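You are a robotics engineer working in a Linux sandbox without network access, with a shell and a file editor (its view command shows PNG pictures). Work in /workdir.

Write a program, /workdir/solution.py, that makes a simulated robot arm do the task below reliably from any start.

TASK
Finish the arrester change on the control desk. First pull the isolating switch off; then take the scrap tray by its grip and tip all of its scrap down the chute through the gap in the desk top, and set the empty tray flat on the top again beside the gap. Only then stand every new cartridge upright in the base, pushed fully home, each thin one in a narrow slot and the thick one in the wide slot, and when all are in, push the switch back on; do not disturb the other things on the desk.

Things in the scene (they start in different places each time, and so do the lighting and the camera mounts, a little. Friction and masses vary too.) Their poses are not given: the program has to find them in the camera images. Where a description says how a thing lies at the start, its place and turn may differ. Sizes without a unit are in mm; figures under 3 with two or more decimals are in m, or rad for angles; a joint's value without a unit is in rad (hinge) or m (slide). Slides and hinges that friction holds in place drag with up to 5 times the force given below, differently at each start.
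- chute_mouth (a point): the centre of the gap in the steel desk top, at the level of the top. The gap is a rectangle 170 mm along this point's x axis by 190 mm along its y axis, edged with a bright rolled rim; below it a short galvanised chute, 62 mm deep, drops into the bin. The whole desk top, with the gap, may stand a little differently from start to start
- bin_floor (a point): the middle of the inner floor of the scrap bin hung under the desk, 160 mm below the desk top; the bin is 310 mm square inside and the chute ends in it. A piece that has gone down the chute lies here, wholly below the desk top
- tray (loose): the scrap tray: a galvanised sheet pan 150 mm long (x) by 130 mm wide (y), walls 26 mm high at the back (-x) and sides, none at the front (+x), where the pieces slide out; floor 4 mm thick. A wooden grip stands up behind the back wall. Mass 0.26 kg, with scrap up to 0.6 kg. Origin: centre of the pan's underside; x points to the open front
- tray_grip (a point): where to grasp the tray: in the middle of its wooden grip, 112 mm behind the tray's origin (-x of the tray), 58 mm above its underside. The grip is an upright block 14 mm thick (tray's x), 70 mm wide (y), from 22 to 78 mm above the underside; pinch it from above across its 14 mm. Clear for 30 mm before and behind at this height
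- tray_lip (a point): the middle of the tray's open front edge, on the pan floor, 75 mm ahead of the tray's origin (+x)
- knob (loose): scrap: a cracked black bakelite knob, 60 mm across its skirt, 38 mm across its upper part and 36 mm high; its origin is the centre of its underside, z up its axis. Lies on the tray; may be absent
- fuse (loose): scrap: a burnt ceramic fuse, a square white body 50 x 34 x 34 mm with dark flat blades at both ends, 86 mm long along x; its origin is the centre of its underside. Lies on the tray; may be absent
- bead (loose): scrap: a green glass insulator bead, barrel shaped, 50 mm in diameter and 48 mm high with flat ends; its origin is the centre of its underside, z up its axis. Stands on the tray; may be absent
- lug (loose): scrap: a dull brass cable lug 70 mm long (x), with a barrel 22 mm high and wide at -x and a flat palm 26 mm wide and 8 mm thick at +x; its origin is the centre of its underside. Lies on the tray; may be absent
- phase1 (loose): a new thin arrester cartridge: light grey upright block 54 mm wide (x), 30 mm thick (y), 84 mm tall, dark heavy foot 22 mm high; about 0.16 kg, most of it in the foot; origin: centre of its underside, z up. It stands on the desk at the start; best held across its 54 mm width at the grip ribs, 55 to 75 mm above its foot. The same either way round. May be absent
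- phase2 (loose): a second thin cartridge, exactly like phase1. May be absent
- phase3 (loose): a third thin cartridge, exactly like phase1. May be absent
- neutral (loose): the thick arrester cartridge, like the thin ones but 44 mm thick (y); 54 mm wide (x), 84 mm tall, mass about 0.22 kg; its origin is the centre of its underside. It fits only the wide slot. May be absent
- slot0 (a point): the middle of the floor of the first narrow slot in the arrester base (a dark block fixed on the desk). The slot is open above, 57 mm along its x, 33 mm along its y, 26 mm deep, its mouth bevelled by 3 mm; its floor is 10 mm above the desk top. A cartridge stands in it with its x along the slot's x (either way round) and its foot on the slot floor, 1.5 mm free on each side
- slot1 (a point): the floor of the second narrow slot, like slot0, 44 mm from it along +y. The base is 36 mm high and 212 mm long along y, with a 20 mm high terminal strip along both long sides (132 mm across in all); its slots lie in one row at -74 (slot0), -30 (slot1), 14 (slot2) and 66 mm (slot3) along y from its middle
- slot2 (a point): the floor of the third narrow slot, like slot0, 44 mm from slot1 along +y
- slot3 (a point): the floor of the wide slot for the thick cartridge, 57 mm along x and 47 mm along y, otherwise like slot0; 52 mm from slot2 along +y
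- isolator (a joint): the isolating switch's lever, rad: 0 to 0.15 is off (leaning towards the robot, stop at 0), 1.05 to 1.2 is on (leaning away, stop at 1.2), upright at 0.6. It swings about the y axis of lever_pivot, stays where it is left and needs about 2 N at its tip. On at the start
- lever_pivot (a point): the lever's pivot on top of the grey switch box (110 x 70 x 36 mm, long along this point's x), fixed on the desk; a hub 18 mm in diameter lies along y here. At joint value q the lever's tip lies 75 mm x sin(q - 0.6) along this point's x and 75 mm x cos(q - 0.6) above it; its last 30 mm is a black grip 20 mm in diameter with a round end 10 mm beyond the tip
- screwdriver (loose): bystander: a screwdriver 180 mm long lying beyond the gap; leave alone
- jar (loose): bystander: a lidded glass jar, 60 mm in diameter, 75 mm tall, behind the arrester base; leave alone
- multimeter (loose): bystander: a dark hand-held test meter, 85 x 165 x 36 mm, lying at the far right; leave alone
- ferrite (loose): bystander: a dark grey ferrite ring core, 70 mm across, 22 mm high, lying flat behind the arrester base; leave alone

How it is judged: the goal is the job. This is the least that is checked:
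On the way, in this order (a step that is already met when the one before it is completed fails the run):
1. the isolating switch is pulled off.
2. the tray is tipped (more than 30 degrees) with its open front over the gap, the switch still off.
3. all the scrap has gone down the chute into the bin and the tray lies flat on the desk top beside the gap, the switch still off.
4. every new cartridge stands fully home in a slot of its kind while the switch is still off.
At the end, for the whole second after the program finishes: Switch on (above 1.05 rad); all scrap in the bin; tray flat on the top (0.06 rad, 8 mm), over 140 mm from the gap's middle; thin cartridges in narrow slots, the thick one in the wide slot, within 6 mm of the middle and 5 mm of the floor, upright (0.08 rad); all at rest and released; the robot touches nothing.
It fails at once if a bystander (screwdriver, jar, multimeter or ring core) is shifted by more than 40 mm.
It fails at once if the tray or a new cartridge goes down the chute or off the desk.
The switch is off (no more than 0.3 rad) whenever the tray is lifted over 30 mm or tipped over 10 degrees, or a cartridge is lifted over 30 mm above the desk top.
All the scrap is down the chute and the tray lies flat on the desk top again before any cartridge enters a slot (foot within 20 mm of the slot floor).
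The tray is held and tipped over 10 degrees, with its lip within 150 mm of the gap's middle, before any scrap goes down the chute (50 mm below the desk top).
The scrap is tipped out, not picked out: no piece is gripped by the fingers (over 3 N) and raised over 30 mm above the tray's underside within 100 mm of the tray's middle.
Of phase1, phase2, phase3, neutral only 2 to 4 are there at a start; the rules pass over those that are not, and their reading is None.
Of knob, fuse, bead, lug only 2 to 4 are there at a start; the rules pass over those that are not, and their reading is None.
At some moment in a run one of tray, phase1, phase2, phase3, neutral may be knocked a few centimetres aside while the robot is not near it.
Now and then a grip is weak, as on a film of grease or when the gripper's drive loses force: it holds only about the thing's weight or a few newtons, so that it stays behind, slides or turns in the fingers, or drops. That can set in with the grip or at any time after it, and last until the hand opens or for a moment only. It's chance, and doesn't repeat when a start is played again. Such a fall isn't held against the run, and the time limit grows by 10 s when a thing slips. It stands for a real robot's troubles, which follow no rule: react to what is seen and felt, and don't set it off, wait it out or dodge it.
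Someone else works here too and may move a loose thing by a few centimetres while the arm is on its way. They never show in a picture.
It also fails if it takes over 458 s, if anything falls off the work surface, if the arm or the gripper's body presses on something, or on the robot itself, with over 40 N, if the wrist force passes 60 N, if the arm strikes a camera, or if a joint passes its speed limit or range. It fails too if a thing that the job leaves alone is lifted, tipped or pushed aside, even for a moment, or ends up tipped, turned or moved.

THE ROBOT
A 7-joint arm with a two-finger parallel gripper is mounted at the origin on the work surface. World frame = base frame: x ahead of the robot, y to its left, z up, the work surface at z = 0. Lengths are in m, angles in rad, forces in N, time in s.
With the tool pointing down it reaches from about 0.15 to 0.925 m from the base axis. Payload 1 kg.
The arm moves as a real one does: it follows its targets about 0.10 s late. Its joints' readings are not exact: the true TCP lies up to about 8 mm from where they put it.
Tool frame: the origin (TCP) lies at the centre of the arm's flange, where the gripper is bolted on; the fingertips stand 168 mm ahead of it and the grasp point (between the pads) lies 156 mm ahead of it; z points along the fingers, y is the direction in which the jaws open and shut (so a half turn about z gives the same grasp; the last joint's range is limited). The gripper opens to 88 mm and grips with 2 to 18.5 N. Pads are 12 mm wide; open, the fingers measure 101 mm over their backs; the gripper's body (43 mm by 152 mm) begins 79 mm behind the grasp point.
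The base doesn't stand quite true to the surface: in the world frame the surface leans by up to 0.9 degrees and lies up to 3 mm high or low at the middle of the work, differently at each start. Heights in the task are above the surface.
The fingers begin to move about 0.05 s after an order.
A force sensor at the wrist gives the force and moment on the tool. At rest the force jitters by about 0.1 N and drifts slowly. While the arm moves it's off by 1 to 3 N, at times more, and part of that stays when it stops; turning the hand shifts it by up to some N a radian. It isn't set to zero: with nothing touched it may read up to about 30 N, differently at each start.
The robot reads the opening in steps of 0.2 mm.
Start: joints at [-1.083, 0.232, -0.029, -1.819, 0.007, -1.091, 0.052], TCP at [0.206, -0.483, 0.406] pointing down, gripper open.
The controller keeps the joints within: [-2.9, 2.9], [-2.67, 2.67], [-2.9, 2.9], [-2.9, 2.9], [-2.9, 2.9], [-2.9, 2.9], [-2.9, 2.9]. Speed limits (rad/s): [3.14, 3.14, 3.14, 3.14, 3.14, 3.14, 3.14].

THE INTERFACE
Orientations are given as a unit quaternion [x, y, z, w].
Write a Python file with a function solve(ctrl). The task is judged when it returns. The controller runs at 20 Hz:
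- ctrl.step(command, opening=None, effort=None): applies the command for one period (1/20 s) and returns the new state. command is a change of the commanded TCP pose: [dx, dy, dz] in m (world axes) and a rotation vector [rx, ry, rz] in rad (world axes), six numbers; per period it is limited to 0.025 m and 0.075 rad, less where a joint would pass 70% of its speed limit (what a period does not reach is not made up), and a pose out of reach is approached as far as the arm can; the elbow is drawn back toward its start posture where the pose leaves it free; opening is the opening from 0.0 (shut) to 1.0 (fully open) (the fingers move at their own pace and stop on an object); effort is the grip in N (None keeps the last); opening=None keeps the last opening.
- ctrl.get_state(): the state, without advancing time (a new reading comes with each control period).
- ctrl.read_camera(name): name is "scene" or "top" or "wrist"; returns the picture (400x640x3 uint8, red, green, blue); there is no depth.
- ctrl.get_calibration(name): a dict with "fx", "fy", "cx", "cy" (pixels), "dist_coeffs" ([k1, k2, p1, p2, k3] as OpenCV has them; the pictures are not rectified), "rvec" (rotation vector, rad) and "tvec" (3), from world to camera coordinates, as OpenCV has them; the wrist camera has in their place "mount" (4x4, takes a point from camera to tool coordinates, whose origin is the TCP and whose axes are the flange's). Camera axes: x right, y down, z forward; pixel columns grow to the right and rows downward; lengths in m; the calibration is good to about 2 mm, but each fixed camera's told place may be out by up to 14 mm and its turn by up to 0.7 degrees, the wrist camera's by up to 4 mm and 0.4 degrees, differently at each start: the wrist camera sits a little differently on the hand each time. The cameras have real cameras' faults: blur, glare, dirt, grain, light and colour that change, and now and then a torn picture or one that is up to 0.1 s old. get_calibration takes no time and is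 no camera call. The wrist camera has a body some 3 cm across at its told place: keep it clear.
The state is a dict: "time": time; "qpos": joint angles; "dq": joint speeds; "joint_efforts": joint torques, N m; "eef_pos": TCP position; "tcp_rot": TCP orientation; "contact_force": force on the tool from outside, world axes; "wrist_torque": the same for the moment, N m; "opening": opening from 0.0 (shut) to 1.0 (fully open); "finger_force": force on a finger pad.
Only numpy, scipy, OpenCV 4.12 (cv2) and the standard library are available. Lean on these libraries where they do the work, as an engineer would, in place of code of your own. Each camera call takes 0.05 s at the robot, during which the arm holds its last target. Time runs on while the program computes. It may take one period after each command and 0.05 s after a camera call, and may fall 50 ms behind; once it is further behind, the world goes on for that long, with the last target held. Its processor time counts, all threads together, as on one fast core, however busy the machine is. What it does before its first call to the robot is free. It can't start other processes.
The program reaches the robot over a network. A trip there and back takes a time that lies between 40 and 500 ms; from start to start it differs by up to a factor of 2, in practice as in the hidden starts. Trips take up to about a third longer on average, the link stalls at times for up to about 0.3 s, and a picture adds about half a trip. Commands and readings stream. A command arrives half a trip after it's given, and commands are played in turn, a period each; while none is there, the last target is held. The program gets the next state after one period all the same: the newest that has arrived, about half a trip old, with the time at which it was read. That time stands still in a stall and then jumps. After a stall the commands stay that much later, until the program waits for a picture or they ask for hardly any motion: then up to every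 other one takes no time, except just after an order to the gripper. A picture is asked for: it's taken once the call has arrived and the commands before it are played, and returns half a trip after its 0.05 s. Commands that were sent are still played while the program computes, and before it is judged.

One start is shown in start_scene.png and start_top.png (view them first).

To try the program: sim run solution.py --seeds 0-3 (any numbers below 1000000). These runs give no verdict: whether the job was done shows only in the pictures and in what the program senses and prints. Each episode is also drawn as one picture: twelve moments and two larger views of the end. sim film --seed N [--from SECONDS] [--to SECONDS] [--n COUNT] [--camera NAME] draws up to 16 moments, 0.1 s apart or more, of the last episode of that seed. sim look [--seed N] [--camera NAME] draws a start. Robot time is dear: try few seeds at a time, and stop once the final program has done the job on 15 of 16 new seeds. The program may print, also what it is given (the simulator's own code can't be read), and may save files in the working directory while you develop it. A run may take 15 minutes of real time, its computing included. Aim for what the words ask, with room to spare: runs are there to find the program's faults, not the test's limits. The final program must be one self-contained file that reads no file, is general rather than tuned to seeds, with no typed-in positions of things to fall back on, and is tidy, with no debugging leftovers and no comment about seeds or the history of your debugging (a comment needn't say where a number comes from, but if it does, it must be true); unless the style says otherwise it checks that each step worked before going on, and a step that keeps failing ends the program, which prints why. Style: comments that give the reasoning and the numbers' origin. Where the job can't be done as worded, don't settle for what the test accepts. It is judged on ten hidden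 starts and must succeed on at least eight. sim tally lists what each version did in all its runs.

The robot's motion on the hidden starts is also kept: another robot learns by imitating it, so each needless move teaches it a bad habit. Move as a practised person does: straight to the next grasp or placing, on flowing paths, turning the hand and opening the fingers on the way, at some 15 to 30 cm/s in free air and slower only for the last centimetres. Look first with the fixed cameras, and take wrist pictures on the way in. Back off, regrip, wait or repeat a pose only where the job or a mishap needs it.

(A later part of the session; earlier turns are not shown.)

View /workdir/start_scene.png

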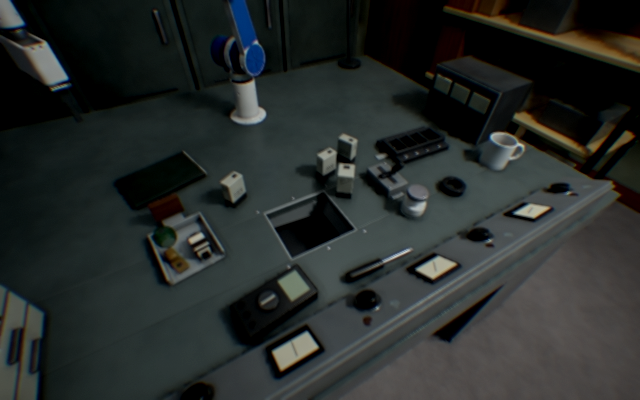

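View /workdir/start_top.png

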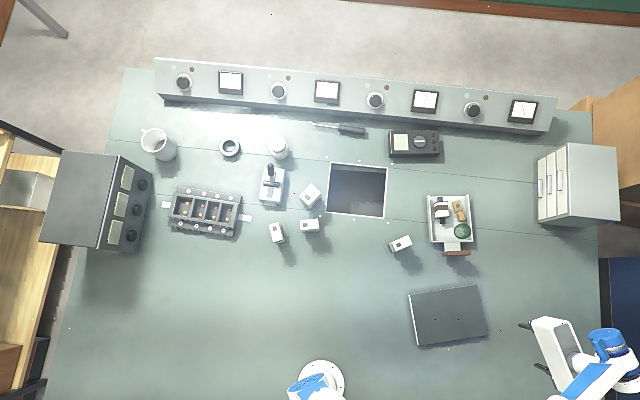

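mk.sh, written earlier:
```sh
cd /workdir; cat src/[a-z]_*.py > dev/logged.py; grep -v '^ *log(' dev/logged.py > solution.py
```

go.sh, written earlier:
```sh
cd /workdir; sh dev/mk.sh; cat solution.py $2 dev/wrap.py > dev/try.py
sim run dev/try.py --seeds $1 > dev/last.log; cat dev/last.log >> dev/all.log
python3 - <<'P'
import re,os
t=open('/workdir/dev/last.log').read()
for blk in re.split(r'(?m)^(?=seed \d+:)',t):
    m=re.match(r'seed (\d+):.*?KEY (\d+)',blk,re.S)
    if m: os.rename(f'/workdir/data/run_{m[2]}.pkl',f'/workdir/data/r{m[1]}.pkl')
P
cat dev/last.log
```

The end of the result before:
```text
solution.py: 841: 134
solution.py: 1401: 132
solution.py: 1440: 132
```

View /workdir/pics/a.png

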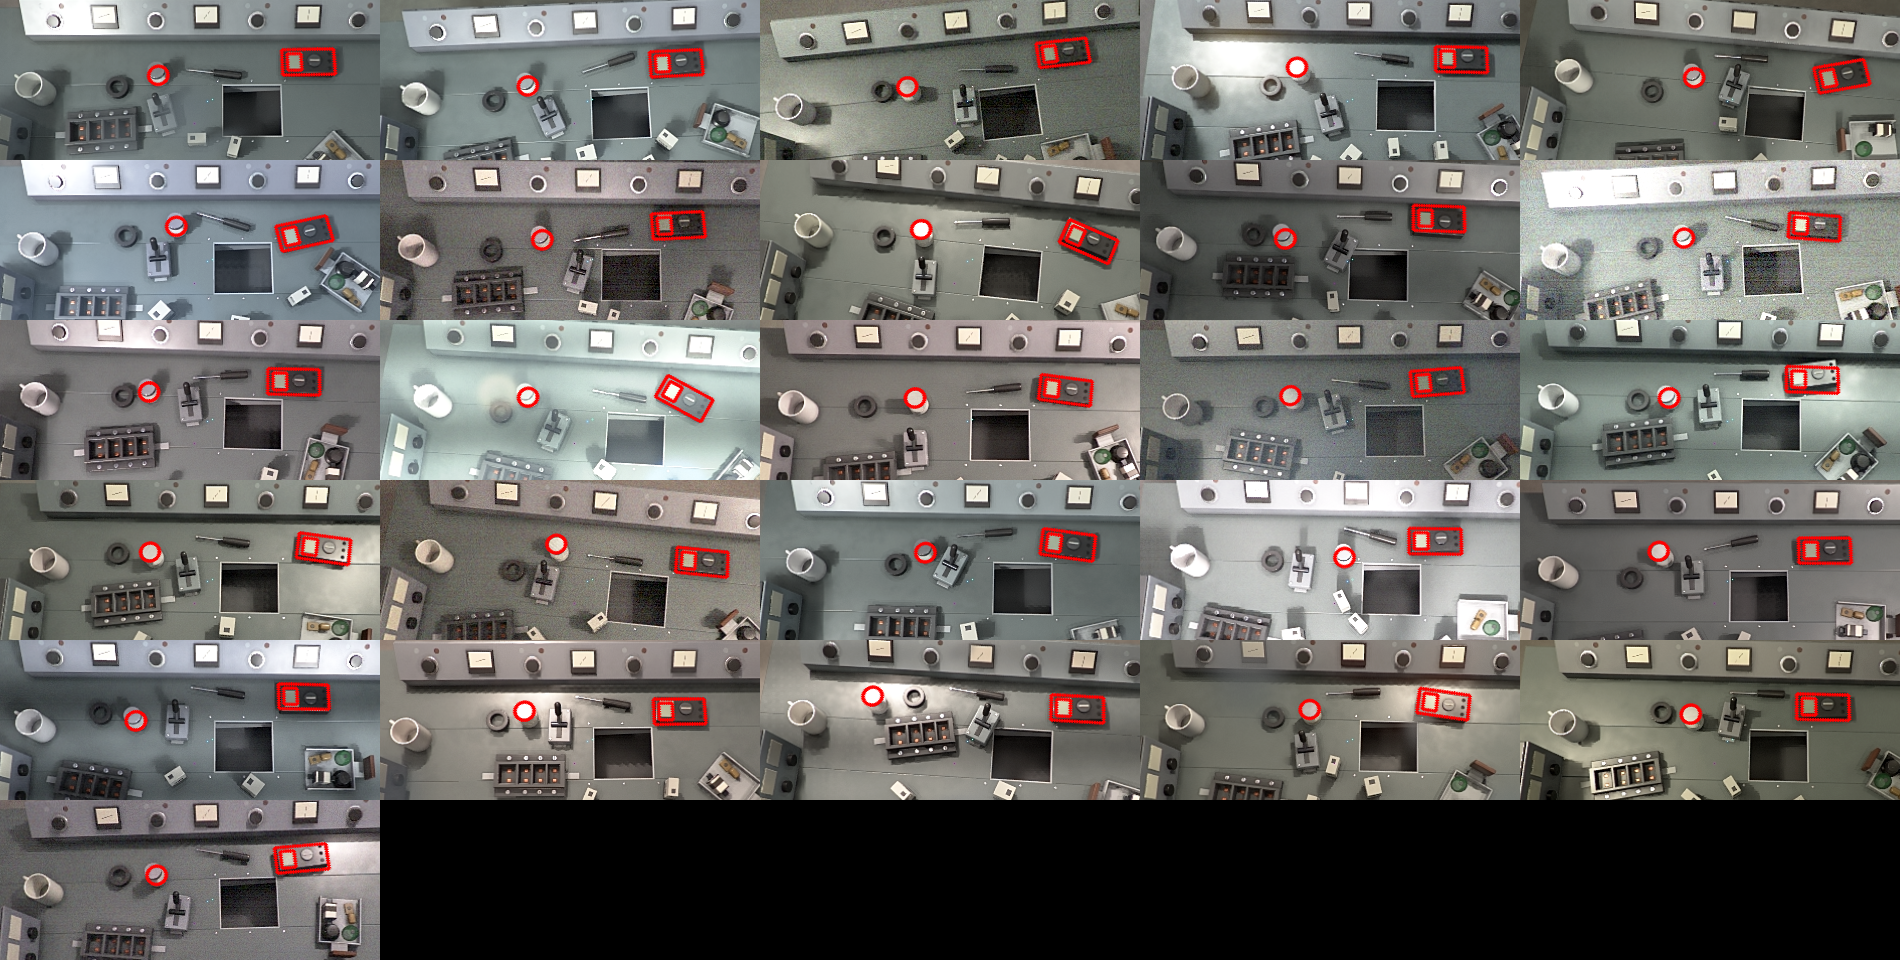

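```bash
cd /workdir && sh dev/mk.sh && wc -l solution.py && sed -n 1,420p solution.py
```

```bash
cd /workdir && sed -n 420,900p solution.py
```

```bash
cd /workdir && sed -n 900,1250p solution.py
```

```bash
cd /workdir && sed -n 1250,1600p solution.py; cat dev/mk.sh dev/go.sh dev/ed.py
```

```text
1678 solution.py
"""Arrester change: switch off, tip the scrap tray, seat the cartridges, switch on.

Things are found by matching wire-frame models to the edges in the pictures: roughly
with the fixed cameras, then exactly with the wrist camera just before the hand comes in.
Lengths are in m, except in the models, which are drawn in mm like the task's figures.
"""
import itertools
from collections import namedtuple

import cv2
import numpy as np
from scipy import ndimage
from scipy.optimize import least_squares
from scipy.spatial.transform import Rotation

cv2.setNumThreads(1)

MM = 1e-3
X, Y, Z = np.eye(3)


class Failure(Exception):
    """A step that cannot be made to work; the message says why."""


class Mishap(Exception):
    """Something went wrong that trying again can put right."""


# ------------------------------------------------------------------------------ poses

def pose(x=0.0, y=0.0, z=0.0, yaw=0.0):
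    """The 4x4 pose of something standing upright."""
    c, s = np.cos(yaw), np.sin(yaw)
    return np.array([[c, -s, 0, x], [s, c, 0, y], [0, 0, 1, z], [0, 0, 0, 1]], float)


def rigid(rotvec, shift=(0, 0, 0)):
    T = np.eye(4)
    T[:3, :3] = cv2.Rodrigues(np.asarray(rotvec, float))[0]
    T[:3, 3] = shift
    return T


def pointing(direction, origin):
    """A pose whose z axis lies along the direction."""
    return rigid(Rotation.align_vectors([direction], [Z])[0].as_rotvec(), origin)


def apply(T, points):
    return np.asarray(points) @ T[:3, :3].T + T[:3, 3]


def yaw_of(T):
    return np.arctan2(T[1, 0], T[0, 0])


def lean_of(T):
    return np.arccos(np.clip(T[2, 2], -1, 1))


def wrap(angle, period=2 * np.pi):
    return (angle + period / 2) % period - period / 2


def apart(A, B):
    """Distance between two poses, seen from above."""
    return np.linalg.norm(A[:2, 3] - B[:2, 3])


inv = np.linalg.inv


# ----------------------------------------------------------------------------- models
# Main sizes are the task's; markings (screws, contacts, windows, rims) were measured
# in wrist pictures. An edge's contrast says how its inside compares with its outside.

LIGHTER, DARKER, EITHER = 1, -1, 0
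GREY, RED = 0, 1                      # the picture channel in which an edge shows

Edge = namedtuple("Edge", "start end inward contrast channel face")


def outline(corners, contrast, channel=GREY, face=Z, skip=()):
    """The edges of a flat convex polygon that is seen from the side `face` points to."""
    corners = np.array(corners, float) * MM
    edges = []
    for i, (a, b) in enumerate(zip(corners, np.roll(corners, -1, axis=0))):
        inward = np.cross(face, b - a)
        inward *= np.sign(inward @ (corners.mean(0) - a)) / np.linalg.norm(inward)
        if i not in skip:
            edges.append(Edge(a, b, inward, contrast, channel, face))
    return edges


def rectangle(x, y, z, dx, dy, contrast, channel=GREY, skip=()):
    """A level rectangle; its sides in turn face +x, +y, -x, -y."""
    corners = [(x + i * dx / 2, y + j * dy / 2, z) for i, j in ((1, -1), (1, 1), (-1, 1), (-1, -1))]
    return outline(corners, contrast, channel, skip=skip)


def panel(face, across, depth, half, z0, z1, contrast, skip=()):
    """An upright rectangle on a side of a thing; its sides in turn are bottom, side, top, side."""
    corners = [face * depth + across * half * i + Z * z for i, z in ((-1, z0), (1, z0), (1, z1), (-1, z1))]
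    return outline(corners, contrast, face=face, skip=skip)


def disc(x, y, z, radius, contrast, sides=8):
    turn = np.arange(sides) * 2 * np.pi / sides
    radius = radius / np.cos(np.pi / sides)         # the sides' middles lie on the circle
    return outline(np.c_[x + radius * np.cos(turn), y + radius * np.sin(turn), np.full(sides, z)], contrast)


def block(x, y, z0, z1, dx, dy):
    """A solid box as its lowest and highest corner."""
    return np.array([[x - dx / 2, y - dy / 2, z0], [x + dx / 2, y + dy / 2, z1]]) * MM


def corners_of(box):
    return np.array(list(itertools.product(*box.T)))


class Model:
    """Points along a thing's edges, and the boxes that make up its bulk."""

    def __init__(self, edges, blocks=(), spacing=6):
        rows = []
        for e in edges:
            length = np.linalg.norm(e.end - e.start)
            n = max(1, round(length / (spacing * MM)))
            rows += [(e.start + (e.end - e.start) * (i + 0.5) / n, (e.end - e.start) / length,
                      e.inward * (e.contrast or 1), e.contrast != EITHER, e.channel, e.face)
                     for i in range(n)]
        self.points, self.along, self.uphill, self.signed, self.channel, self.face = map(np.array, zip(*rows))
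        self.blocks = list(blocks)


SLOT_Y = (-74, -30, 14, 66)
SLOT_FLOOR, BASE_TOP = 10 * MM, 36 * MM
WIDE_SLOT = 3


def base_model():
    edges = rectangle(0, 0, 35, 80, 212, EITHER, skip=(0, 2)) + rectangle(0, 0, 20, 131, 212, DARKER, skip=(1, 3))
    for slot, y in enumerate(SLOT_Y):
        edges += rectangle(0, y, 34, 62.2, 52.2 if slot == WIDE_SLOT else 38.2, DARKER)     # the bevelled mouth
        for side in (-1, 1):
            edges += disc(side * 53, y, 22, 6.8, LIGHTER, sides=12)                         # terminal screw
            edges += rectangle(side * 15, y, 10.6, 9.8, 11.7, LIGHTER, RED)                 # copper contact
    for side in (-1, 1):
        edges += rectangle(0, side * 135, 6, 20, 30, LIGHTER, skip=(1, 3))                  # mounting rail
    walls = [block(side * 34.5, 0, 0, 33.5, 11, 212) for side in (-1, 1)]
    walls += [block(0, y, 0, 33.5, 80, dy) for y, dy in ((-98.5, 15), (-52, 11), (-8, 11), (36.5, 12), (98, 16))]
    return Model(edges, walls)


PIVOT_HEIGHT, LEVER_LENGTH = 36 * MM, 75 * MM
LEVER_OFF, LEVER_UPRIGHT, LEVER_ON = 0.0, 0.6, 1.2


def lever_tip(angle):
    """The middle of the lever's round end, in the switch box's frame."""
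    return LEVER_LENGTH * (X * np.sin(angle - LEVER_UPRIGHT) + Z * np.cos(angle - LEVER_UPRIGHT)) + PIVOT_HEIGHT * Z


def switch_model():
    edges = rectangle(0, 0, 34.5, 108, 69, EITHER) + rectangle(0, 0, 37, 18, 50, DARKER)    # box and hub
    edges += rectangle(-27, 0, 36, 33, 16.3, DARKER, skip=(0,)) + rectangle(27, 0, 36, 33, 16.3, DARKER, skip=(2,))
    for side in (-1, 1):
        edges += disc(side * 46.8, -side * 26.6, 38, 3.8, LIGHTER, sides=4)                 # lid screw
    return Model(edges, spacing=5)


def lever_outline(slope):
    """The lever's black grip from a camera on the z axis, its round end at the origin; the lever points
    along x, and by `slope` towards the camera. Seen end on, the round end's whole outline shows."""
    turn = np.radians(np.arange(-90, 91, 15) if slope < 1.15 else np.arange(-180, 180, 15))
    corners = [(10 * np.cos(a), 10 * np.sin(a), 0) for a in turn]
    if slope >= 1.15:
        return Model(outline(corners, DARKER))
    corners += [(-24 * np.cos(slope), y, -24 * np.sin(slope)) for y in (10, -10)]
    return Model(outline(corners, DARKER, skip=(len(turn),)), spacing=5)


GRIP_X, LIP_X = -112 * MM, 75 * MM


def tray_model():
    edges = (rectangle(0, 0, 26, 150, 130, LIGHTER, skip=(0,)) + rectangle(2, 0, 26, 146, 122, DARKER, skip=(0,))
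             + rectangle(0, 0, 4, 150, 122, EITHER, skip=(1, 2, 3)))
    edges += 2 * rectangle(-112, 0, 77, 14, 70, LIGHTER, RED)     # counted twice: only the grip tells back from front
    return Model(edges, [block(0, 0, 0, 3, 150, 130), block(-112, 0, 22, 76, 13, 69)], spacing=8)


WIDTH, HEIGHT = 54 * MM, 84 * MM
THIN, THICK = 30, 44


def cartridge_model(thickness, top=LIGHTER, fallen=False):
    """A fallen one may show any face uppermost, so then every face has its whole outline."""
    edges = rectangle(0, 0, 83.3, 52.6, thickness - 1.4, top)           # rounding takes 0.7 mm off each edge
    edges += rectangle(12.1, 0, 84, 14, 0.405 * thickness, DARKER)      # window
    for side in (-1, 1):
        for face, across, depth, half in ((side * Y, X, thickness / 2, 27), (side * X, Y, 27, thickness / 2)):
            body, foot = (face, across, depth - 0.7, half - 0.7, 23, 83), (face, across, depth, half - 0.5, 0.2, 23.2)
            edges += panel(*body, LIGHTER, skip=(0,)) if fallen else panel(*body, EITHER, skip=(0, 2))
            edges += panel(*foot, DARKER, skip=(0, 1, 3) if fallen else (1, 3))
            if fallen:
                edges += panel(*foot, EITHER, skip=(2,))
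        edges += panel(side * Y, X, thickness / 2, 17, 32, 46.8, DARKER, skip=(1, 3))       # vents
        if fallen:
            edges += panel(side * X, Y, 27, 0.33 * thickness, 56.5, 73.5, DARKER, skip=(1, 3))      # grip ribs
    return Model(edges, [block(0, 0, 1, 82.5, 52, thickness - 2)], spacing=4)


def finger_model():
    """The outline of the open fingers as the wrist camera sees it, in the hand's frame."""
    edges = []
    for side in (-1, 1):
        pad = np.array([(5.5, 44, -9.8), (-5.5, 44, -9.8), (-5.5, 44, 30), (5.5, 44, 30)]) * (1, side, 1)
        back = np.array([(6, 46.8, -11), (6, 49.6, -11), (6, 50.5, 30), (6, 46.8, 30)]) * (1, side, 1)
        edges += outline(pad, DARKER, face=-side * Y, skip=(2, 3)) + outline(back, EITHER, face=X, skip=(2, 3))
    return Model(edges, spacing=1.5)


GAP_SIZE = np.array([170, 190]) * MM

BASE, SWITCH, TRAY, FINGERS = base_model(), switch_model(), tray_model(), finger_model()
CARTRIDGE = {thickness: cartridge_model(thickness) for thickness in (THIN, THICK)}
# The wrist camera may be so overexposed that the desk is as bright as a cartridge's top.
CARTRIDGE_ON_DESK = {thickness: cartridge_model(thickness, EITHER) for thickness in (THIN, THICK)}
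FALLEN_CARTRIDGE = {thickness: cartridge_model(thickness, fallen=True) for thickness in (THIN, THICK)}
LEVER = [lever_outline(slope) for slope in np.arange(17) * 0.1]
GAP = Model(rectangle(0, 0, 0, 168, 188, DARKER) + rectangle(0, 0, 0, 180, 200, LIGHTER), spacing=10)
JAR = Model(disc(0, 0, 75, 29, LIGHTER, sides=16))
METER = Model(rectangle(0, 0, 35, 85, 165, DARKER) + rectangle(0, 44, 36, 56, 44, LIGHTER), spacing=8)


# ----------------------------------------------------------------------------- vision

PICTURE_SIZE = (640, 400)

Match = namedtuple("Match", "pose score")


def best_of(matches):
    return max(matches, key=lambda m: m.score)


def slopes(image):
    """An image's gradient, and the slope below which an edge cannot be told from grain."""
    slope = cv2.merge([cv2.Sobel(image, cv2.CV_32F, *order, scale=1 / 8) for order in ((1, 0), (0, 1))])
    sample = np.linalg.norm(slope[::3, ::3], axis=2)
    grain = np.median(np.r_[sample[~np.isnan(sample)], 0])
    return cv2.patchNaNs(slope, 0), max(0.014, 2.5 * grain)


class Lens:
    """What it takes to undistort a camera's pictures."""

    def __init__(self, c):
        self.K = np.array([[c["fx"], 0, c["cx"]], [0, c["fy"], c["cy"]], [0, 0, 1]])
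        self.map = cv2.initUndistortRectifyMap(self.K, np.asarray(c["dist_coeffs"], float), None, self.K,
                                               PICTURE_SIZE, cv2.CV_32FC2)[0]
        inside = np.all((self.map > 0) & (self.map < np.subtract(PICTURE_SIZE, 1)), axis=2)
        self.usable = ndimage.binary_erosion(inside, iterations=6)


class View:
    """One picture, undistorted, and the camera's pose when it was taken."""

    def __init__(self, picture, lens, camera_pose):
        self.K, self.usable, self.camera = lens.K, lens.usable, camera_pose
        self.blocked = []             # (pose, box) of things that hide what lies behind them
        self.picture = cv2.remap(picture, lens.map, None, cv2.INTER_LINEAR, borderMode=cv2.BORDER_REPLICATE)
        red, green, blue = cv2.split(self.picture.astype(np.float32))
        grey = 0.35 * red + 0.45 * green + 0.2 * blue

        def tone(value):
            """Stretches shadows and highlights, so that contrast depends little on the exposure."""
            return np.log((value + 16) / (275 - value))

        self.channels = [tone(grey), cv2.GaussianBlur(tone(red) - tone((green + blue) / 2), (0, 0), 0.7)]
        # The tone curve would shift a blurred edge, so edges are placed with its local slope alone.
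        small = cv2.resize(grey, None, fx=0.25, fy=0.25, interpolation=cv2.INTER_AREA)
        light = cv2.resize(cv2.GaussianBlur(small, (0, 0), 3), grey.shape[::-1])
        even = (grey - light) * (1 / (light + 16) + 1 / (275 - light)) + tone(light)
        self.slopes = [slopes(cv2.GaussianBlur(c, (0, 0), 0.7)) for c in (even, self.channels[RED])]

    def project(self, points):
        seen = apply(inv(self.camera), points) @ self.K.T
        return seen[:, :2] / seen[:, 2:]

    def overhead(self, image, corner, shape, cell, height):
        """A level plane as a map: rows run along world x from `corner`, columns along y; NaN where unseen."""
        plane = np.array([[0, cell, corner[0]], [cell, 0, corner[1]], [0, 0, height], [0, 0, 1]])
        middle = plane[:3] @ (shape[1] / 2, shape[0] / 2, 1)
        pixels_per_cell = cell * self.K[0, 0] / np.linalg.norm(middle - self.camera[:3, 3])
        source = cv2.GaussianBlur(image, (0, 0), max(0.5, 0.5 * pixels_per_cell))
        source[~self.usable] = np.nan
        return cv2.warpPerspective(source, self.K @ inv(self.camera)[:3] @ plane, shape[::-1],
                                   flags=cv2.INTER_LINEAR | cv2.WARP_INVERSE_MAP, borderMode=cv2.BORDER_REPLICATE)

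    def erase(self, T, box):
        """Wipes out a known thing, so that its edges cannot be taken for another's."""
        outline = cv2.convexHull(self.project(apply(T, corners_of(box + np.outer((-2, 2), (MM, MM, MM))))).astype(np.int32))
        mask = cv2.dilate(cv2.fillConvexPoly(np.zeros(self.usable.shape, np.uint8), outline, 1), None) > 0
        for channel, (slope, _) in zip(self.channels, self.slopes):
            channel[mask], slope[mask] = np.nan, 0

    def sample(self, image, points):
        return cv2.remap(image, self.project(points).astype(np.float32)[None], None, cv2.INTER_LINEAR)[0]

    def tones(self, points):
        return self.sample(self.channels[GREY], points)

    def hidden(self, points, boxes=()):
        """Which points lie outside the picture, or behind a known thing or one of the (pose, box) pairs."""
        u, v = np.clip(self.project(points), 0, np.subtract(PICTURE_SIZE, 1)).astype(int).T
        hidden = ~self.usable[v, u]
        for T, box in [*self.blocked, *boxes]:
            hidden |= self.behind(points, T, box)
        return hidden

    def behind(self, points, T, box):
        origin = apply(inv(T), points)
        ray = apply(inv(T), self.camera[:3, 3]) - origin + 1e-9
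        crossings = (box[:, None] - origin) / ray
        enter, leave = crossings.min(0).max(1), crossings.max(0).min(1)
        return (enter < leave) & (leave > 0.01) & (enter < 1)

    def facing(self, model, T):
        sight = self.camera[:3, 3] - apply(T, model.points)
        return np.sum(model.face @ T[:3, :3].T * sight, axis=1) > 0.15 * np.linalg.norm(sight, axis=1)

    def edges(self, model, T):
        """The model's visible points: their indices, pixels and uphill normals in the picture."""
        points = apply(T, model.points)
        index = np.flatnonzero(self.facing(model, T) & ~self.hidden(points, [(T, b) for b in model.blocks]))
        pixels = self.project(points[index])
        along, uphill = (self.project(points[index] + MM * way[index] @ T[:3, :3].T) - pixels
                         for way in (model.along, model.uphill))
        return index, pixels, normal_to(along, uphill)

    def profiles(self, model, index, pixels, normals, offsets):
        """Edge strength and sureness (0 to 1) at the given offsets along each normal."""
        spots = (pixels[:, None] + offsets[:, None] * normals[:, None]).astype(np.float32)
        strength, sureness = np.zeros((2, len(index), len(offsets)))
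        for channel, (slope, noise) in enumerate(self.slopes):
            rows = model.channel[index] == channel
            if rows.any():
                g = cv2.remap(slope, spots[rows], None, cv2.INTER_LINEAR)
                across = np.sum(g * normals[rows, None], axis=2)
                across = np.where(model.signed[index][rows, None], np.maximum(across, 0), np.abs(across))
                strength[rows] = across
                sureness[rows] = across ** 2 / (np.sum(g * g, axis=2) + noise ** 2)
        return strength, sureness

    def score(self, model, T, play=0.8):
        """The share of the model's visible outline that the picture bears out within `play` pixels."""
        index, pixels, normals = self.edges(model, T)
        if len(index) < min(30, len(model.points) / 2):
            return 0.0
        return self.profiles(model, index, pixels, normals, np.linspace(-play, play, 2 * int(play) + 3))[1].max(1).mean()


def normal_to(along, towards):
    """Unit normals of plane directions, on the side of `towards`."""
    normals = along[:, ::-1] * (1, -1)
    sign = np.where(np.sum(normals * towards, axis=1) < 0, -1, 1)
    return normals * (sign / (np.linalg.norm(normals, axis=1) + 1e-12))[:, None]


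class Search:
    """Tries a model at every place in a patch of the desk, by adding up shifted edge maps."""

    WAYS = 16                         # edge directions told apart

    def __init__(self, view, low, high, cell, desk=0.0, reach=0.16):
        self.view, self.low, self.cell, self.desk = view, np.array(low), cell, desk
        self.middle = pose(*(self.low + high) / 2, desk)
        self.shape = tuple(np.ceil((np.array(high) - low) / cell).astype(int) + 1)
        self.border = int(reach / cell) + 2
        self.maps = {}

    def agreement(self, layer, channel):
        """For each edge direction, how well (0 to 255) every cell of a 4 mm layer agrees with it."""
        if (layer, channel) not in self.maps:
            slope, noise = slopes(self.view.overhead(
                self.view.channels[channel], self.low - self.border * self.cell,
                tuple(n + 2 * self.border for n in self.shape), self.cell, self.desk + layer * 4 * MM))
            dy, dx = cv2.split(slope)
            scale = np.sqrt(255 / (dx * dx + dy * dy + np.float32(noise ** 2)))
            dx, dy = dx * scale, dy * scale
            self.maps[layer, channel] = [
                (np.maximum(cv2.addWeighted(dx, np.cos(a), dy, np.sin(a), 0), 0) ** 2).astype(np.int16)
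                for a in np.arange(self.WAYS) * 2 * np.pi / self.WAYS]
        return self.maps[layer, channel]

    def scores(self, model, attitude, sides):
        """The map of scores for one attitude. Sides look different from place to place,
        so over a large patch only the edges that face upwards are used."""
        index = np.flatnonzero(self.view.facing(model, self.middle @ attitude) if sides else model.face[:, 2] > 0.9)
        index = index[np.linspace(0, len(index) - 1, min(len(index), 100)).astype(int)]
        points = apply(attitude, model.points[index])
        sight = self.view.camera[:3, 3] - apply(self.middle, points)
        along, uphill = (way[index] @ attitude[:3, :3].T for way in (model.along, model.uphill))
        nx, ny = normal_to(*((way - sight * way[:, 2:] / sight[:, 2:])[:, :2] for way in (along, uphill))).T
        ways = np.round(np.arctan2(ny, nx) * self.WAYS / (2 * np.pi)).astype(int)
        cells = np.round(points / (self.cell, self.cell, 4 * MM)).astype(int) + (self.border, self.border, 0)
        total = np.zeros(self.shape, np.int16)
        for (i, j, layer), way, k in zip(cells.tolist(), ways.tolist(), index):
            maps = self.agreement(layer, model.channel[k])
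            for w in (way,) if model.signed[k] else (way, (way + self.WAYS // 2) % self.WAYS):
                total += maps[w][i:i + self.shape[0], j:j + self.shape[1]]
        return total * np.float32(1 / (255 * len(index)))

    def peaks(self, model, attitudes, count=1, spacing=0.03, sides=False):
        """The best-scoring poses, at least `spacing` apart."""
        best, which = np.zeros(self.shape, np.float32), np.zeros(self.shape, int)
```

```text
        best, which = np.zeros(self.shape, np.float32), np.zeros(self.shape, int)
        for k, attitude in enumerate(attitudes):
            scores = self.scores(model, attitude, sides)
            which[scores > best] = k
            np.maximum(best, scores, out=best)
        cells = np.argwhere(best == ndimage.maximum_filter(best, 2 * int(spacing / self.cell) + 1))
        cells = cells[np.argsort(-best[tuple(cells.T)])[:count]]
        return [Match(pose(*(self.low + self.cell * c), self.desk) @ attitudes[which[tuple(c)]], best[tuple(c)])
                for c in cells]


def turns(low, high, step):
    """Upright attitudes over a range of yaws."""
    return [pose(yaw=yaw) for yaw in np.linspace(low, high, int(np.ceil((high - low) / step)) + 1)]


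def edge_loss(squares):
    """Cauchy loss for the edge points; the last six terms, the pose's slack, stay quadratic."""
    loss = np.array([np.log1p(squares), 1 / (1 + squares), 0 * squares])
    loss[0, -6:], loss[1, -6:] = squares[-6:], 1
    return loss


def refine(view, model, start, slack, reaches=(8, 4, 2), also=()):
    """Pulls the model on to the nearest edges in the view, and `also` in further views. `slack` is how far
    it may be expected to turn about and move along its own axes; `reaches` are the search widths in pixels."""
    def moved(step):
        return start @ rigid(*np.split(step * slack, 2))

    def equations(view, reach):
        index, pixels, normals = view.edges(model, moved(step))
        if len(index) < 8:
            return np.zeros((0, 7))
        offsets = np.arange(-reach, reach + 0.01, 0.25)
        strength, sureness = view.profiles(model, index, pixels, normals, offsets)
        crest = strength >= ndimage.maximum_filter1d(strength, 5, axis=1)
        crest[:, [0, -1]] = False
        pick = (crest * sureness * np.sqrt(strength) * np.exp(-0.5 * (offsets / reach) ** 2)).argmax(1)
        # Neighbouring points err together, so a sure one counts as good to 2 pixels only.
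        weight = (sureness * crest)[np.arange(len(index)), pick] / 2
        jacobian = [np.sum((view.project(apply(moved(step + 0.01 * e), model.points[index])) - pixels) * normals, axis=1) / 0.01
                    for e in np.eye(6)]
        return weight[:, None] * np.column_stack(jacobian + [offsets[pick]])

    step, views = np.zeros(6), [view, *also]
    for reach in reaches:
        rows = np.vstack([equations(v, reach) for v in views] + [np.c_[np.eye(6), -step]])
        A, b = rows[:, :6], rows[:, 6]
        step = step + least_squares(lambda d: A @ d - b, np.zeros(6), jac=lambda d: A.copy(), loss=edge_loss,
                                    f_scale=max(0.35, reach / 8), max_nfev=8).x
    return Match(moved(step), np.mean([v.score(model, moved(step)) for v in views]))


# Slack as (turn about x, y, z in rad; shift along x, y, z in m).
FLAT = np.array([0, 0, 0.1, 0.01, 0.01, 0])                    # the height is taken as known
STANDING = np.array([0.005, 0.005, 0.1, 0.01, 0.01, 0.004])    # the desk's height and lean are a little uncertain
ANYHOW = np.array([0.2, 0.2, 0.2, 0.01, 0.01, 0.01])


def find_near(view, model, near, radius, turn, cell, slack=STANDING, count=1):
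    """The best match of an upright thing within `radius` and `turn` of the pose `near`."""
    reach = np.linalg.norm(model.points[:, :2], axis=1).max()
    search = Search(view, near[:2, 3] - radius, near[:2, 3] + radius, cell, near[2, 3], reach)
    peaks = search.peaks(model, turns(yaw_of(near) - turn, yaw_of(near) + turn, 1.7 * cell / reach), count, 0.015)
    return best_of([refine(view, model, T, slack) for T in [near] + [p.pose for p in peaks]])


# -------------------------------------------------------------------------------- arm
# The hand's frame sits at the grasp point with z up along the fingers, x towards the wrist
# camera and y across the jaws. A stance is (x, y, z, yaw, pitch, roll) of that frame; its
# yaw is not wrapped, because the last joint cannot turn without end.

PERIOD = 0.05
LATEST = 20                           # periods by which the readings may trail a command, stalls included
STROKE = 88 * MM
FIRM = 18.5                           # N, the gripper's full force
FLANGE_TO_HAND = rigid(np.pi * X, 156 * MM * Z)
FREE, NEAR, CONTACT = 0.27, 0.15, 0.032         # m/s: in free air, beside things, on to things
TURN_RADIUS = 0.21                    # a turn counts as a path at this radius: 1.3 rad/s in free air
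SMOOTHING = np.hanning(11)[1:-1] / 5  # 0.45 s of smoothing rounds a corner by about a centimetre
WRIST_LIMIT = 2.7                     # the last joint's 2.9 rad, less the error of wrist_angles


def stance_pose(stance):
    T = np.eye(4)
    T[:3, :3] = Rotation.from_euler("ZYX", stance[3:]).as_matrix()
    T[:3, 3] = stance[:3]
    return T


def stance_of(T, near_yaw):
    yaw, pitch, roll = Rotation.from_matrix(T[:3, :3]).as_euler("ZYX")
    return np.r_[T[:3, 3], near_yaw + wrap(yaw - near_yaw), pitch, roll]


def upright(point, yaw):
    return np.r_[point, yaw, 0, 0]


def raised(stance, height):
    return stance + np.r_[0, 0, height, 0, 0, 0]


def wrist_angles(stance):
    """Roughly the last two joints' angles: the wrist's bend and the hand's turn. In the joint
    readings over the desk the forearm points outwards, 0.1 rad to the left and 0.65 rad down."""
    outwards = np.arctan2(stance[1], stance[0]) + 0.1
    forearm = stance_pose(stance)[:3, :3].T @ (np.cos(outwards), np.sin(outwards), -np.tan(0.65))
    level_turn = outwards - stance[3]
    return (np.arctan2(np.hypot(*forearm[:2]), -forearm[2]),
            level_turn + wrap(np.arctan2(forearm[1], forearm[0]) - level_turn))


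def reachable(stance):
    """A straight wrist is singular, so it is kept bent."""
    bend, turn = wrist_angles(stance)
    return bend > 0.35 and abs(turn) < WRIST_LIMIT


def reachable_yaws(point, yaw, period=np.pi):
    """The yaws of the upright hand that give the same grasp."""
    return [y for y in wrap(yaw, period) + period * np.arange(-2, 3) if reachable(upright(point, y))]


def finger_blocks(opening):
    return [block(0, side * (opening / MM + thick) / 2, z0, z1, wide, thick + 1)
            for side in (-1, 1) for z0, z1, wide, thick in ((-13, 32, 14, 7), (32, 79, 18, 15))]


BODY_BOX, CAMERA_BOX = block(0, 0, 79, 156, 43, 152), block(79, 11, 119, 153, 34, 34)


class Arm:
    """Streams smooth paths to the robot and takes pictures."""

    def __init__(self, ctrl):
        self.ctrl = ctrl
        top, wrist = ctrl.get_calibration("top"), ctrl.get_calibration("wrist")
        self.top_lens, self.top_camera = Lens(top), inv(rigid(top["rvec"], top["tvec"]))
        self.wrist_lens, self.wrist_camera = Lens(wrist), inv(FLANGE_TO_HAND) @ wrist["mount"]
        self.state = ctrl.get_state()
        self.stance = stance_of(self.hand, 0.0)     # as commanded
        self.order = {}               # the gripper order to go out with the next command

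    @property
    def hand(self):
        """The hand's pose as last reported."""
        return rigid(Rotation.from_quat(self.state["tcp_rot"]).as_rotvec(), self.state["eef_pos"]) @ FLANGE_TO_HAND

    @property
    def opening(self):
        return self.state["opening"] * STROKE

    @property
    def force(self):
        return np.array(self.state["contact_force"])

    @property
    def moment(self):
        return np.array(self.state["wrist_torque"])

    @property
    def lag(self):
        """How far the commanded stance is from the reported one; even at rest that is up to 1 mm."""
        return self.stance - stance_of(self.hand, self.stance[3])

    def send(self, stance):
        old, new = (stance_pose(s) @ inv(FLANGE_TO_HAND) for s in (self.stance, stance))
        turn = Rotation.from_matrix(new[:3, :3] @ old[:3, :3].T).as_rotvec()
        self.state = self.ctrl.step(np.r_[new[:3, 3] - old[:3, 3], turn], **self.order)
        self.stance, self.order = stance, {}

    def hold(self, periods):
        for _ in range(periods):
            self.send(self.stance)

    def jaws(self, opening, effort=FIRM):
        self.order = {"opening": min(1.0, opening / STROKE), "effort": effort}

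    def follow(self, path, alarm=None):
        """Runs through (stance, speed) waypoints without stopping; a third entry sets the jaws'
        opening on getting there. Brakes and returns False as soon as `alarm()` is true."""
        stances = np.array([self.stance] + [w[0] for w in path])
        legs = np.diff(stances, axis=0)
        lengths = np.maximum(np.linalg.norm(legs[:, :3], axis=1), TURN_RADIUS * np.linalg.norm(legs[:, 3:], axis=1))
        times = np.r_[0, np.cumsum(lengths / [w[1] for w in path] + 1e-6)]
        window = len(SMOOTHING)
        ticks = np.arange(2 - window, np.ceil(times[-1] / PERIOD) + window) * PERIOD
        smooth = np.column_stack([np.convolve(np.interp(ticks, times, column), SMOOTHING, "valid") for column in stances.T])
        orders = {int(t / PERIOD) + window // 2: w[2] for t, w in zip(times[1:], path) if len(w) > 2}
        for tick, stance in enumerate(smooth):
            if tick in orders:
                self.jaws(orders[tick])
            pace = stance - self.stance
            self.send(stance)
            if alarm and alarm():
                for share in (0.6, 0.3, 0.1):
                    self.send(self.stance + share * pace)
                return False
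        return True

    @property
    def there(self):
        return np.all(np.abs(self.lag) < (0.003,) * 3 + (0.012,) * 3)

    def catch_up(self):
        """The controller drops motion that its joints cannot make. Call with the arm at rest and free."""
        if not self.there:
            self.stance = self.stance - self.lag

    def wait(self):
        """Holds until the late readings show the arm where it was sent."""
        for _ in range(LATEST):
            if self.there:
                return
            self.hold(1)
        self.catch_up()

    def picture(self, name):
        picture = self.ctrl.read_camera(name)
        self.state = self.ctrl.get_state()
        return picture

    def look(self, settle=3):
        """A wrist picture. The arm trails by 0.1 s and a picture may be 0.1 s old, hence the settling."""
        self.hold(settle)
        picture = cv2.medianBlur(self.picture("wrist"), 3)          # removes stuck pixels
        view = View(picture, self.wrist_lens, self.hand @ self.wrist_camera)
        view.blocked = [(self.hand, b) for b in finger_blocks(self.opening)]
        return view

    def look_from_top(self):
        view = View(self.picture("top"), self.top_lens, self.top_camera)
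        # Boxes round the hand and the forearm. Shoulder height, upper arm and hand length were fitted to the readings.
        swing, lean = self.state["qpos"][:2]
        elbow = 0.23 * Z + 0.52 * (np.sin(lean) * apply(pose(yaw=swing), X) + np.cos(lean) * Z)
        forearm = apply(self.hand, 0.275 * Z) - elbow
        view.blocked = [(self.hand, block(0, 0, -12, 156, 60, 160)), (self.hand, CAMERA_BOX),
                        (self.hand, block(0, 0, 156, 340, 170, 170)),
                        (pointing(forearm, elbow), block(0, 0, 0, 460, 130, 130)), (pose(*elbow), block(0, 0, -90, 90, 200, 260))]
        return view

    def calibrate_wrist_camera(self):
        """The camera may sit 4 mm off its told place; where it sees the open fingers tells how."""
        view, hand = self.look(0), self.hand
        view.blocked = []
        shifts = np.arange(-4, 5) * 1.5 * MM
        starts = sorted((hand @ pose(x, y) for x in shifts for y in shifts), key=lambda T: view.score(FINGERS, T, 2.5))
        match = best_of([refine(view, FINGERS, T, np.array([1, 1, 4, 3, 3, 3]) * MM, (5, 3, 2)) for T in starts[-3:]])
        if match.score > 0.72:
            self.wrist_camera = inv(match.pose) @ view.camera


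# ------------------------------------------------------------------- what is on the desk

GAP_BOX = block(0, 0, 0, 0, 170, 190)
BASE_BOX = block(0, 0, 0, 36, 132, 212)
PAN_BOX, GRIP_BOX = block(0, 0, 0, 26, 150, 130), block(-112, 0, 0, 78, 14, 70)
SWITCH_BOX, LEVER_BOX = block(0, 0, 0, 36, 110, 70), block(0, 0, 0, 115, 106, 20)
METER_BOX, JAR_BOX = block(0, 0, 0, 36, 85, 165), block(0, 0, 0, 75, 60, 60)
KNOCK = 0.09                          # about the furthest a knock moves a thing


class Bulk:
    """What a box covers of the desk and how high it reaches; `doubt` widens it."""

    def __init__(self, T, box, doubt=0.0):
        corners = apply(T, corners_of(box))
        middle, size, turn = cv2.minAreaRect((corners[:, :2] / MM).astype(np.float32))
        self.to_local = inv(pose(*np.multiply(middle, MM), 0, np.radians(turn)))
        self.half, self.top, self.doubt = np.multiply(size, MM / 2), corners[:, 2].max(), doubt

    def distance(self, points):
        """Seen from above."""
        return np.linalg.norm(np.maximum(np.abs(apply(self.to_local, points)[..., :2]) - self.half, 0), axis=-1)


class Cartridge:
    def __init__(self, thickness, sighting):
        self.thickness = thickness
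        self.slot = None              # the slot it has been seated in
        self.certain = False          # whether it has ever been seen too well to be something else
        self.handled = False          # whether it has been gripped, and so may have fallen
        self.lost_near = None         # the hand's place when it was missed
        self.put_off = 0              # how often the fingers could not get at it
        self.seen(sighting)

    def seen(self, match):
        self.pose = match.pose
        self.doubt = 0.0              # how far it may be from there
        self.certain |= bool(match.score > 0.78)

    @property
    def box(self):
        return block(0, 0, 0, 84, 54, self.thickness)

    @property
    def middle(self):
        return apply(self.pose, HEIGHT / 2 * Z)

    @property
    def standing(self):
        return lean_of(self.pose) < 0.12


def shows_window(view, T):
    """Shadows and corners of other things can mimic a cartridge's outline, but not its light top with a dark window."""
    window, plain = (apply(T, MM * np.array(list(itertools.product(xs, ys, [84]))))
                     for xs, ys in (((10, 14), (-2, 2)), ((-18, -10, -2, 23), (-7, 0, 7))))
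    window, plain = (view.tones(spots)[~view.hidden(spots)] for spots in (window, plain))
    return len(window) > 0 and len(plain) > 0 and np.percentile(plain, 25) - window.mean() > 0.3


def resting(tip, thickness):
    """The pose of a cartridge turned by the rotation vector `tip` that touches z = 0 with its middle above the origin."""
    centred = rigid(tip) @ pose(z=-HEIGHT / 2)
    return pose(z=-apply(centred, corners_of(block(0, 0, 0, 84, 54, thickness)))[:, 2].min()) @ centred


def light_over_dark(view, T, thickness):
    """Whether a cartridge's body shows, and lighter than its foot."""
    def tones(spots):
        spots = apply(T, MM * np.vstack([spots, np.multiply(spots, (-1, -1, 1))]))
        values = view.tones(spots)
        return values[~np.isnan(values) & ~view.hidden(spots, [(T, block(0, 0, 0, 83, 52, thickness - 2))])]

    rim = [(27, y * thickness) for y in (-0.3, 0, 0.3)] + [(x, thickness / 2) for x in (-16, 0, 16)]
    body = tones([(x, y, z) for x, y in rim for z in (27, 52, 78)] + [(x, y, 84) for x in (2, 22) for y in (-9, 9)])
    foot = tones([(x, y, z) for x, y in rim for z in (7, 15)])
    return len(body) >= 6 and (len(foot) < 4 or np.percentile(body, 80) > np.median(foot) + 0.2)


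def fallen_candidates(view, thickness, near, radius, guesses, before=None):
    """Matches, best first, of a cartridge in any attitude, on the desk or propped on something up to
    36 mm high. What the same camera already showed in the view `before` is something else."""
    model = FALLEN_CARTRIDGE[thickness]

    def likely(T):
        return (light_over_dark(view, T, thickness)
                and (before is None or before.score(model, T, 1.5) < 0.75 * view.score(model, T, 1.5)))

    tips = [0 * X] + [angle * axis for axis in (X, Y) for angle in (0.35, 0.7, 1.1, np.pi / 2)]
    search = Search(view, near[:2] - radius, near[:2] + radius, 0.003, near[2], reach=0.06)
    peaks = []
    for tip, lift in itertools.product(tips, (0.0, 0.017, 0.034)):
        attitudes = [pose(z=lift) @ turn @ resting(tip, thickness) for turn in turns(0, 2 * np.pi - 0.15, 0.15)]
        peaks += search.peaks(model, attitudes, 6, 0.012, sides=True)
    starts = itertools.islice(filter(likely, (p.pose for p in sorted(peaks, key=lambda p: -p.score))), 30)
    matches = [refine(view, model, T, ANYHOW, (14, 10, 6, 4, 2)) for T in [*starts, *guesses]]
    # The window on the top may be at either end.
    matches = [best_of([m, Match(m.pose @ pose(yaw=np.pi), view.score(model, m.pose @ pose(yaw=np.pi)))]) for m in matches]
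    return sorted((m for m in matches if likely(m.pose)), key=lambda m: -m.score)


class Desk:
    """The poses of the things, kept up to date from the pictures."""

    def __init__(self, view):
        search = Search(view, (0.3, -0.55), (0.82, 0.55), 0.004)    # the desk within easy reach
        found = []
        for name, model, attitudes in (("gap", GAP, turns(-0.08, 0.08, 0.04)), ("base", BASE, turns(-0.48, 0.48, 0.06)),
                                       ("switch", SWITCH, turns(-0.6, 0.6, 0.1)), ("tray", TRAY, turns(0, 2 * np.pi, 0.09))):
            match = best_of([refine(view, model, p.pose, FLAT, (2, 1.5)) for p in search.peaks(model, attitudes, 2, 0.05)])
            if match.score < 0.58:
                raise Mishap(f"the top camera does not show the {name}")
            found.append(match.pose)
        self.gap, self.base, self.switch, self.tray = found
        # Of the bystanders, the tray passes over the meter, and the jar is tall enough to meet the fingers.
        search = Search(view, self.gap[:2, 3] + (0.05, -0.35), self.gap[:2, 3] + (0.25, -0.05), 0.004, reach=0.1)
        self.meter = search.peaks(METER, turns(-0.6, 0.6, 0.07))[0].pose
        search = Search(view, (self.gap[0, 3] + 0.03, self.gap[1, 3] + 0.1), (0.85, 0.5), 0.004, reach=0.04)
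        self.jar = search.peaks(JAR, [pose()])[0].pose
        self.first_view = view
        self.cartridges = []
        self.update_from_top(view, sure=0.7)
        if len(self.cartridges) < 2:
            raise Mishap("the top camera shows fewer than two cartridges")

    @property
    def height(self):
        return self.gap[2, 3]

    @property
    def loose(self):
        return [c for c in self.cartridges if c.slot is None]

    def shift(self, by):
        for T in [self.gap, self.base, self.switch, self.tray, self.meter, self.jar] + [c.pose for c in self.cartridges]:
            T[:3, 3] += by

    def slot_pose(self, slot):
        return self.base @ pose(0, SLOT_Y[slot] * MM, SLOT_FLOOR)

    def free_slots(self, thickness):
        taken = {c.slot for c in self.cartridges}
        return [s for s in range(4) if s not in taken and (s == WIDE_SLOT) == (thickness == THICK)]

    def obstacles(self, without=None):
        """`without` is the thing in the hand: a cartridge or TRAY."""
        boxes = [(self.base, BASE_BOX), (self.switch, SWITCH_BOX), (self.switch, LEVER_BOX),
                 (self.meter, METER_BOX), (self.jar, JAR_BOX)]
        if without is not TRAY:
            boxes += [(self.tray, PAN_BOX), (self.tray, GRIP_BOX)]
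        return [Bulk(*b) for b in boxes] + [Bulk(c.pose, c.box, c.doubt) for c in self.cartridges if c is not without]

    def wedged_poses(self):
        """A cartridge that falls askew on a slot's mouth comes to rest with one corner in it."""
        return [self.slot_pose(slot) @ rigid(side * 0.62 * Y, (-side * 0.013, 0, 0.016))
                for slot in range(4) for side in (-1, 1) if slot not in [c.slot for c in self.cartridges]]

    def erase_others(self, view, cartridge):
        for other in self.cartridges:
            if other is not cartridge and not other.doubt:
                view.erase(other.pose, other.box)

    def has_room_for(self, cartridge, T):
        """Whether the cartridge's core, 6 mm in from its faces, is clear of everything solid at the pose T."""
        core = apply(T, MM * np.array(list(itertools.product((-21, 0, 21), (-9, 0, 9), range(6, 79, 8)))))
        solids = ([(self.base, b) for b in BASE.blocks] + [(self.switch, SWITCH_BOX)]
                  + [(c.pose, c.box) for c in self.cartridges if c is not cartridge and not c.doubt])
        return core[:, 2].min() > self.height - 0.004 and not any(
            np.all((apply(inv(where), core) > low) & (apply(inv(where), core) < high), axis=1).any() for where, (low, high) in solids)

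    def standing_cartridges(self, view, search, models, sides=False):
        """(thickness, match) of each cartridge that stands on the desk, best first."""
        taken = [Bulk(self.base, BASE_BOX), Bulk(self.switch, SWITCH_BOX), Bulk(self.tray, PAN_BOX),
                 Bulk(self.gap, GAP_BOX), Bulk(self.meter, METER_BOX)]
        hits = [(thickness, peak) for thickness, model in models.items()
                for peak in search.peaks(model, turns(0, 2 * np.pi - 0.2, 0.21), 12, 0.02, sides)
                if peak.score > 0.42 and min(b.distance(peak.pose[:3, 3]) for b in taken) > 0.004
                and shows_window(view, peak.pose)]
        found = []
        for thickness, peak in sorted(hits, key=lambda hit: -hit[1].score):
            if all(apart(peak.pose, other.pose) > 0.027 for _, other in found):
                found.append((thickness, peak))
        return found

    def update_from_top(self, view, held=None, sure=0.75):
        """The bystanders beyond the gap are left out: the meter's display looks much like a cartridge."""
        search = Search(view, (0.24, -0.5), (self.gap[0, 3] + 0.08, 0.55), 0.003, self.height, reach=0.04)
        hits = [(thickness, peak) for thickness, peak in self.standing_cartridges(view, search, CARTRIDGE)
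                if peak.score > 0.8 or not view.hidden(apply(peak.pose, [HEIGHT * Z]))[0]]
        self.merge([hit for hit in hits if not held or apart(hit[1].pose, held.pose) > 0.027],
                   [c for c in self.loose if c is not held], sure)

    def update_from_wrist(self, view, cartridge, radius):
        """Goes by the tops; if that does not find this cartridge, by the sides as well."""
        search = Search(view, cartridge.middle[:2] - radius, cartridge.middle[:2] + radius, 0.002, self.height, reach=0.04)
        for sides in (False, True):
            hits = [(thickness, refine(view, CARTRIDGE_ON_DESK[thickness], peak.pose, STANDING))
                    for thickness, peak in self.standing_cartridges(view, search, CARTRIDGE_ON_DESK, sides)]
            self.merge(hits, self.loose, 0.72)
            if not cartridge.doubt:
                break

    def merge(self, hits, known, sure):
        """Pairs sightings with known cartridges, nearest first. A faint sighting can only
        confirm a place; one scoring `sure` can also be a knocked or an overlooked cartridge."""
        hits, known = dict(enumerate(hits)), dict(enumerate(known))
        for distance, i, j in sorted((apart(m.pose, c.pose), i, j) for i, (_, m) in hits.items() for j, c in known.items()):
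            if i in hits and j in known:
                (thickness, match), cartridge = hits[i], known[j]
                if thickness == cartridge.thickness:
                    same = (match.score > (0.5 if distance < 0.015 and not cartridge.handled else sure)
                            and (distance < 0.15 or cartridge.handled))
                else:
                    same = match.score > sure and distance < 0.015 and not cartridge.handled
                if same:
                    cartridge.thickness = thickness
                    cartridge.seen(match)
                    del hits[i], known[j]
        for cartridge in known.values():
            cartridge.doubt = KNOCK
        if any(c.handled for c in self.loose):                      # one that has fallen can pass for a standing one
            return
        for thickness, match in hits.values():
            if match.score > sure and sum(c.thickness == thickness for c in self.loose) < len(self.free_slots(thickness)):
                self.cartridges.append(Cartridge(thickness, match))


# ------------------------------------------------------------------------------ paths
```

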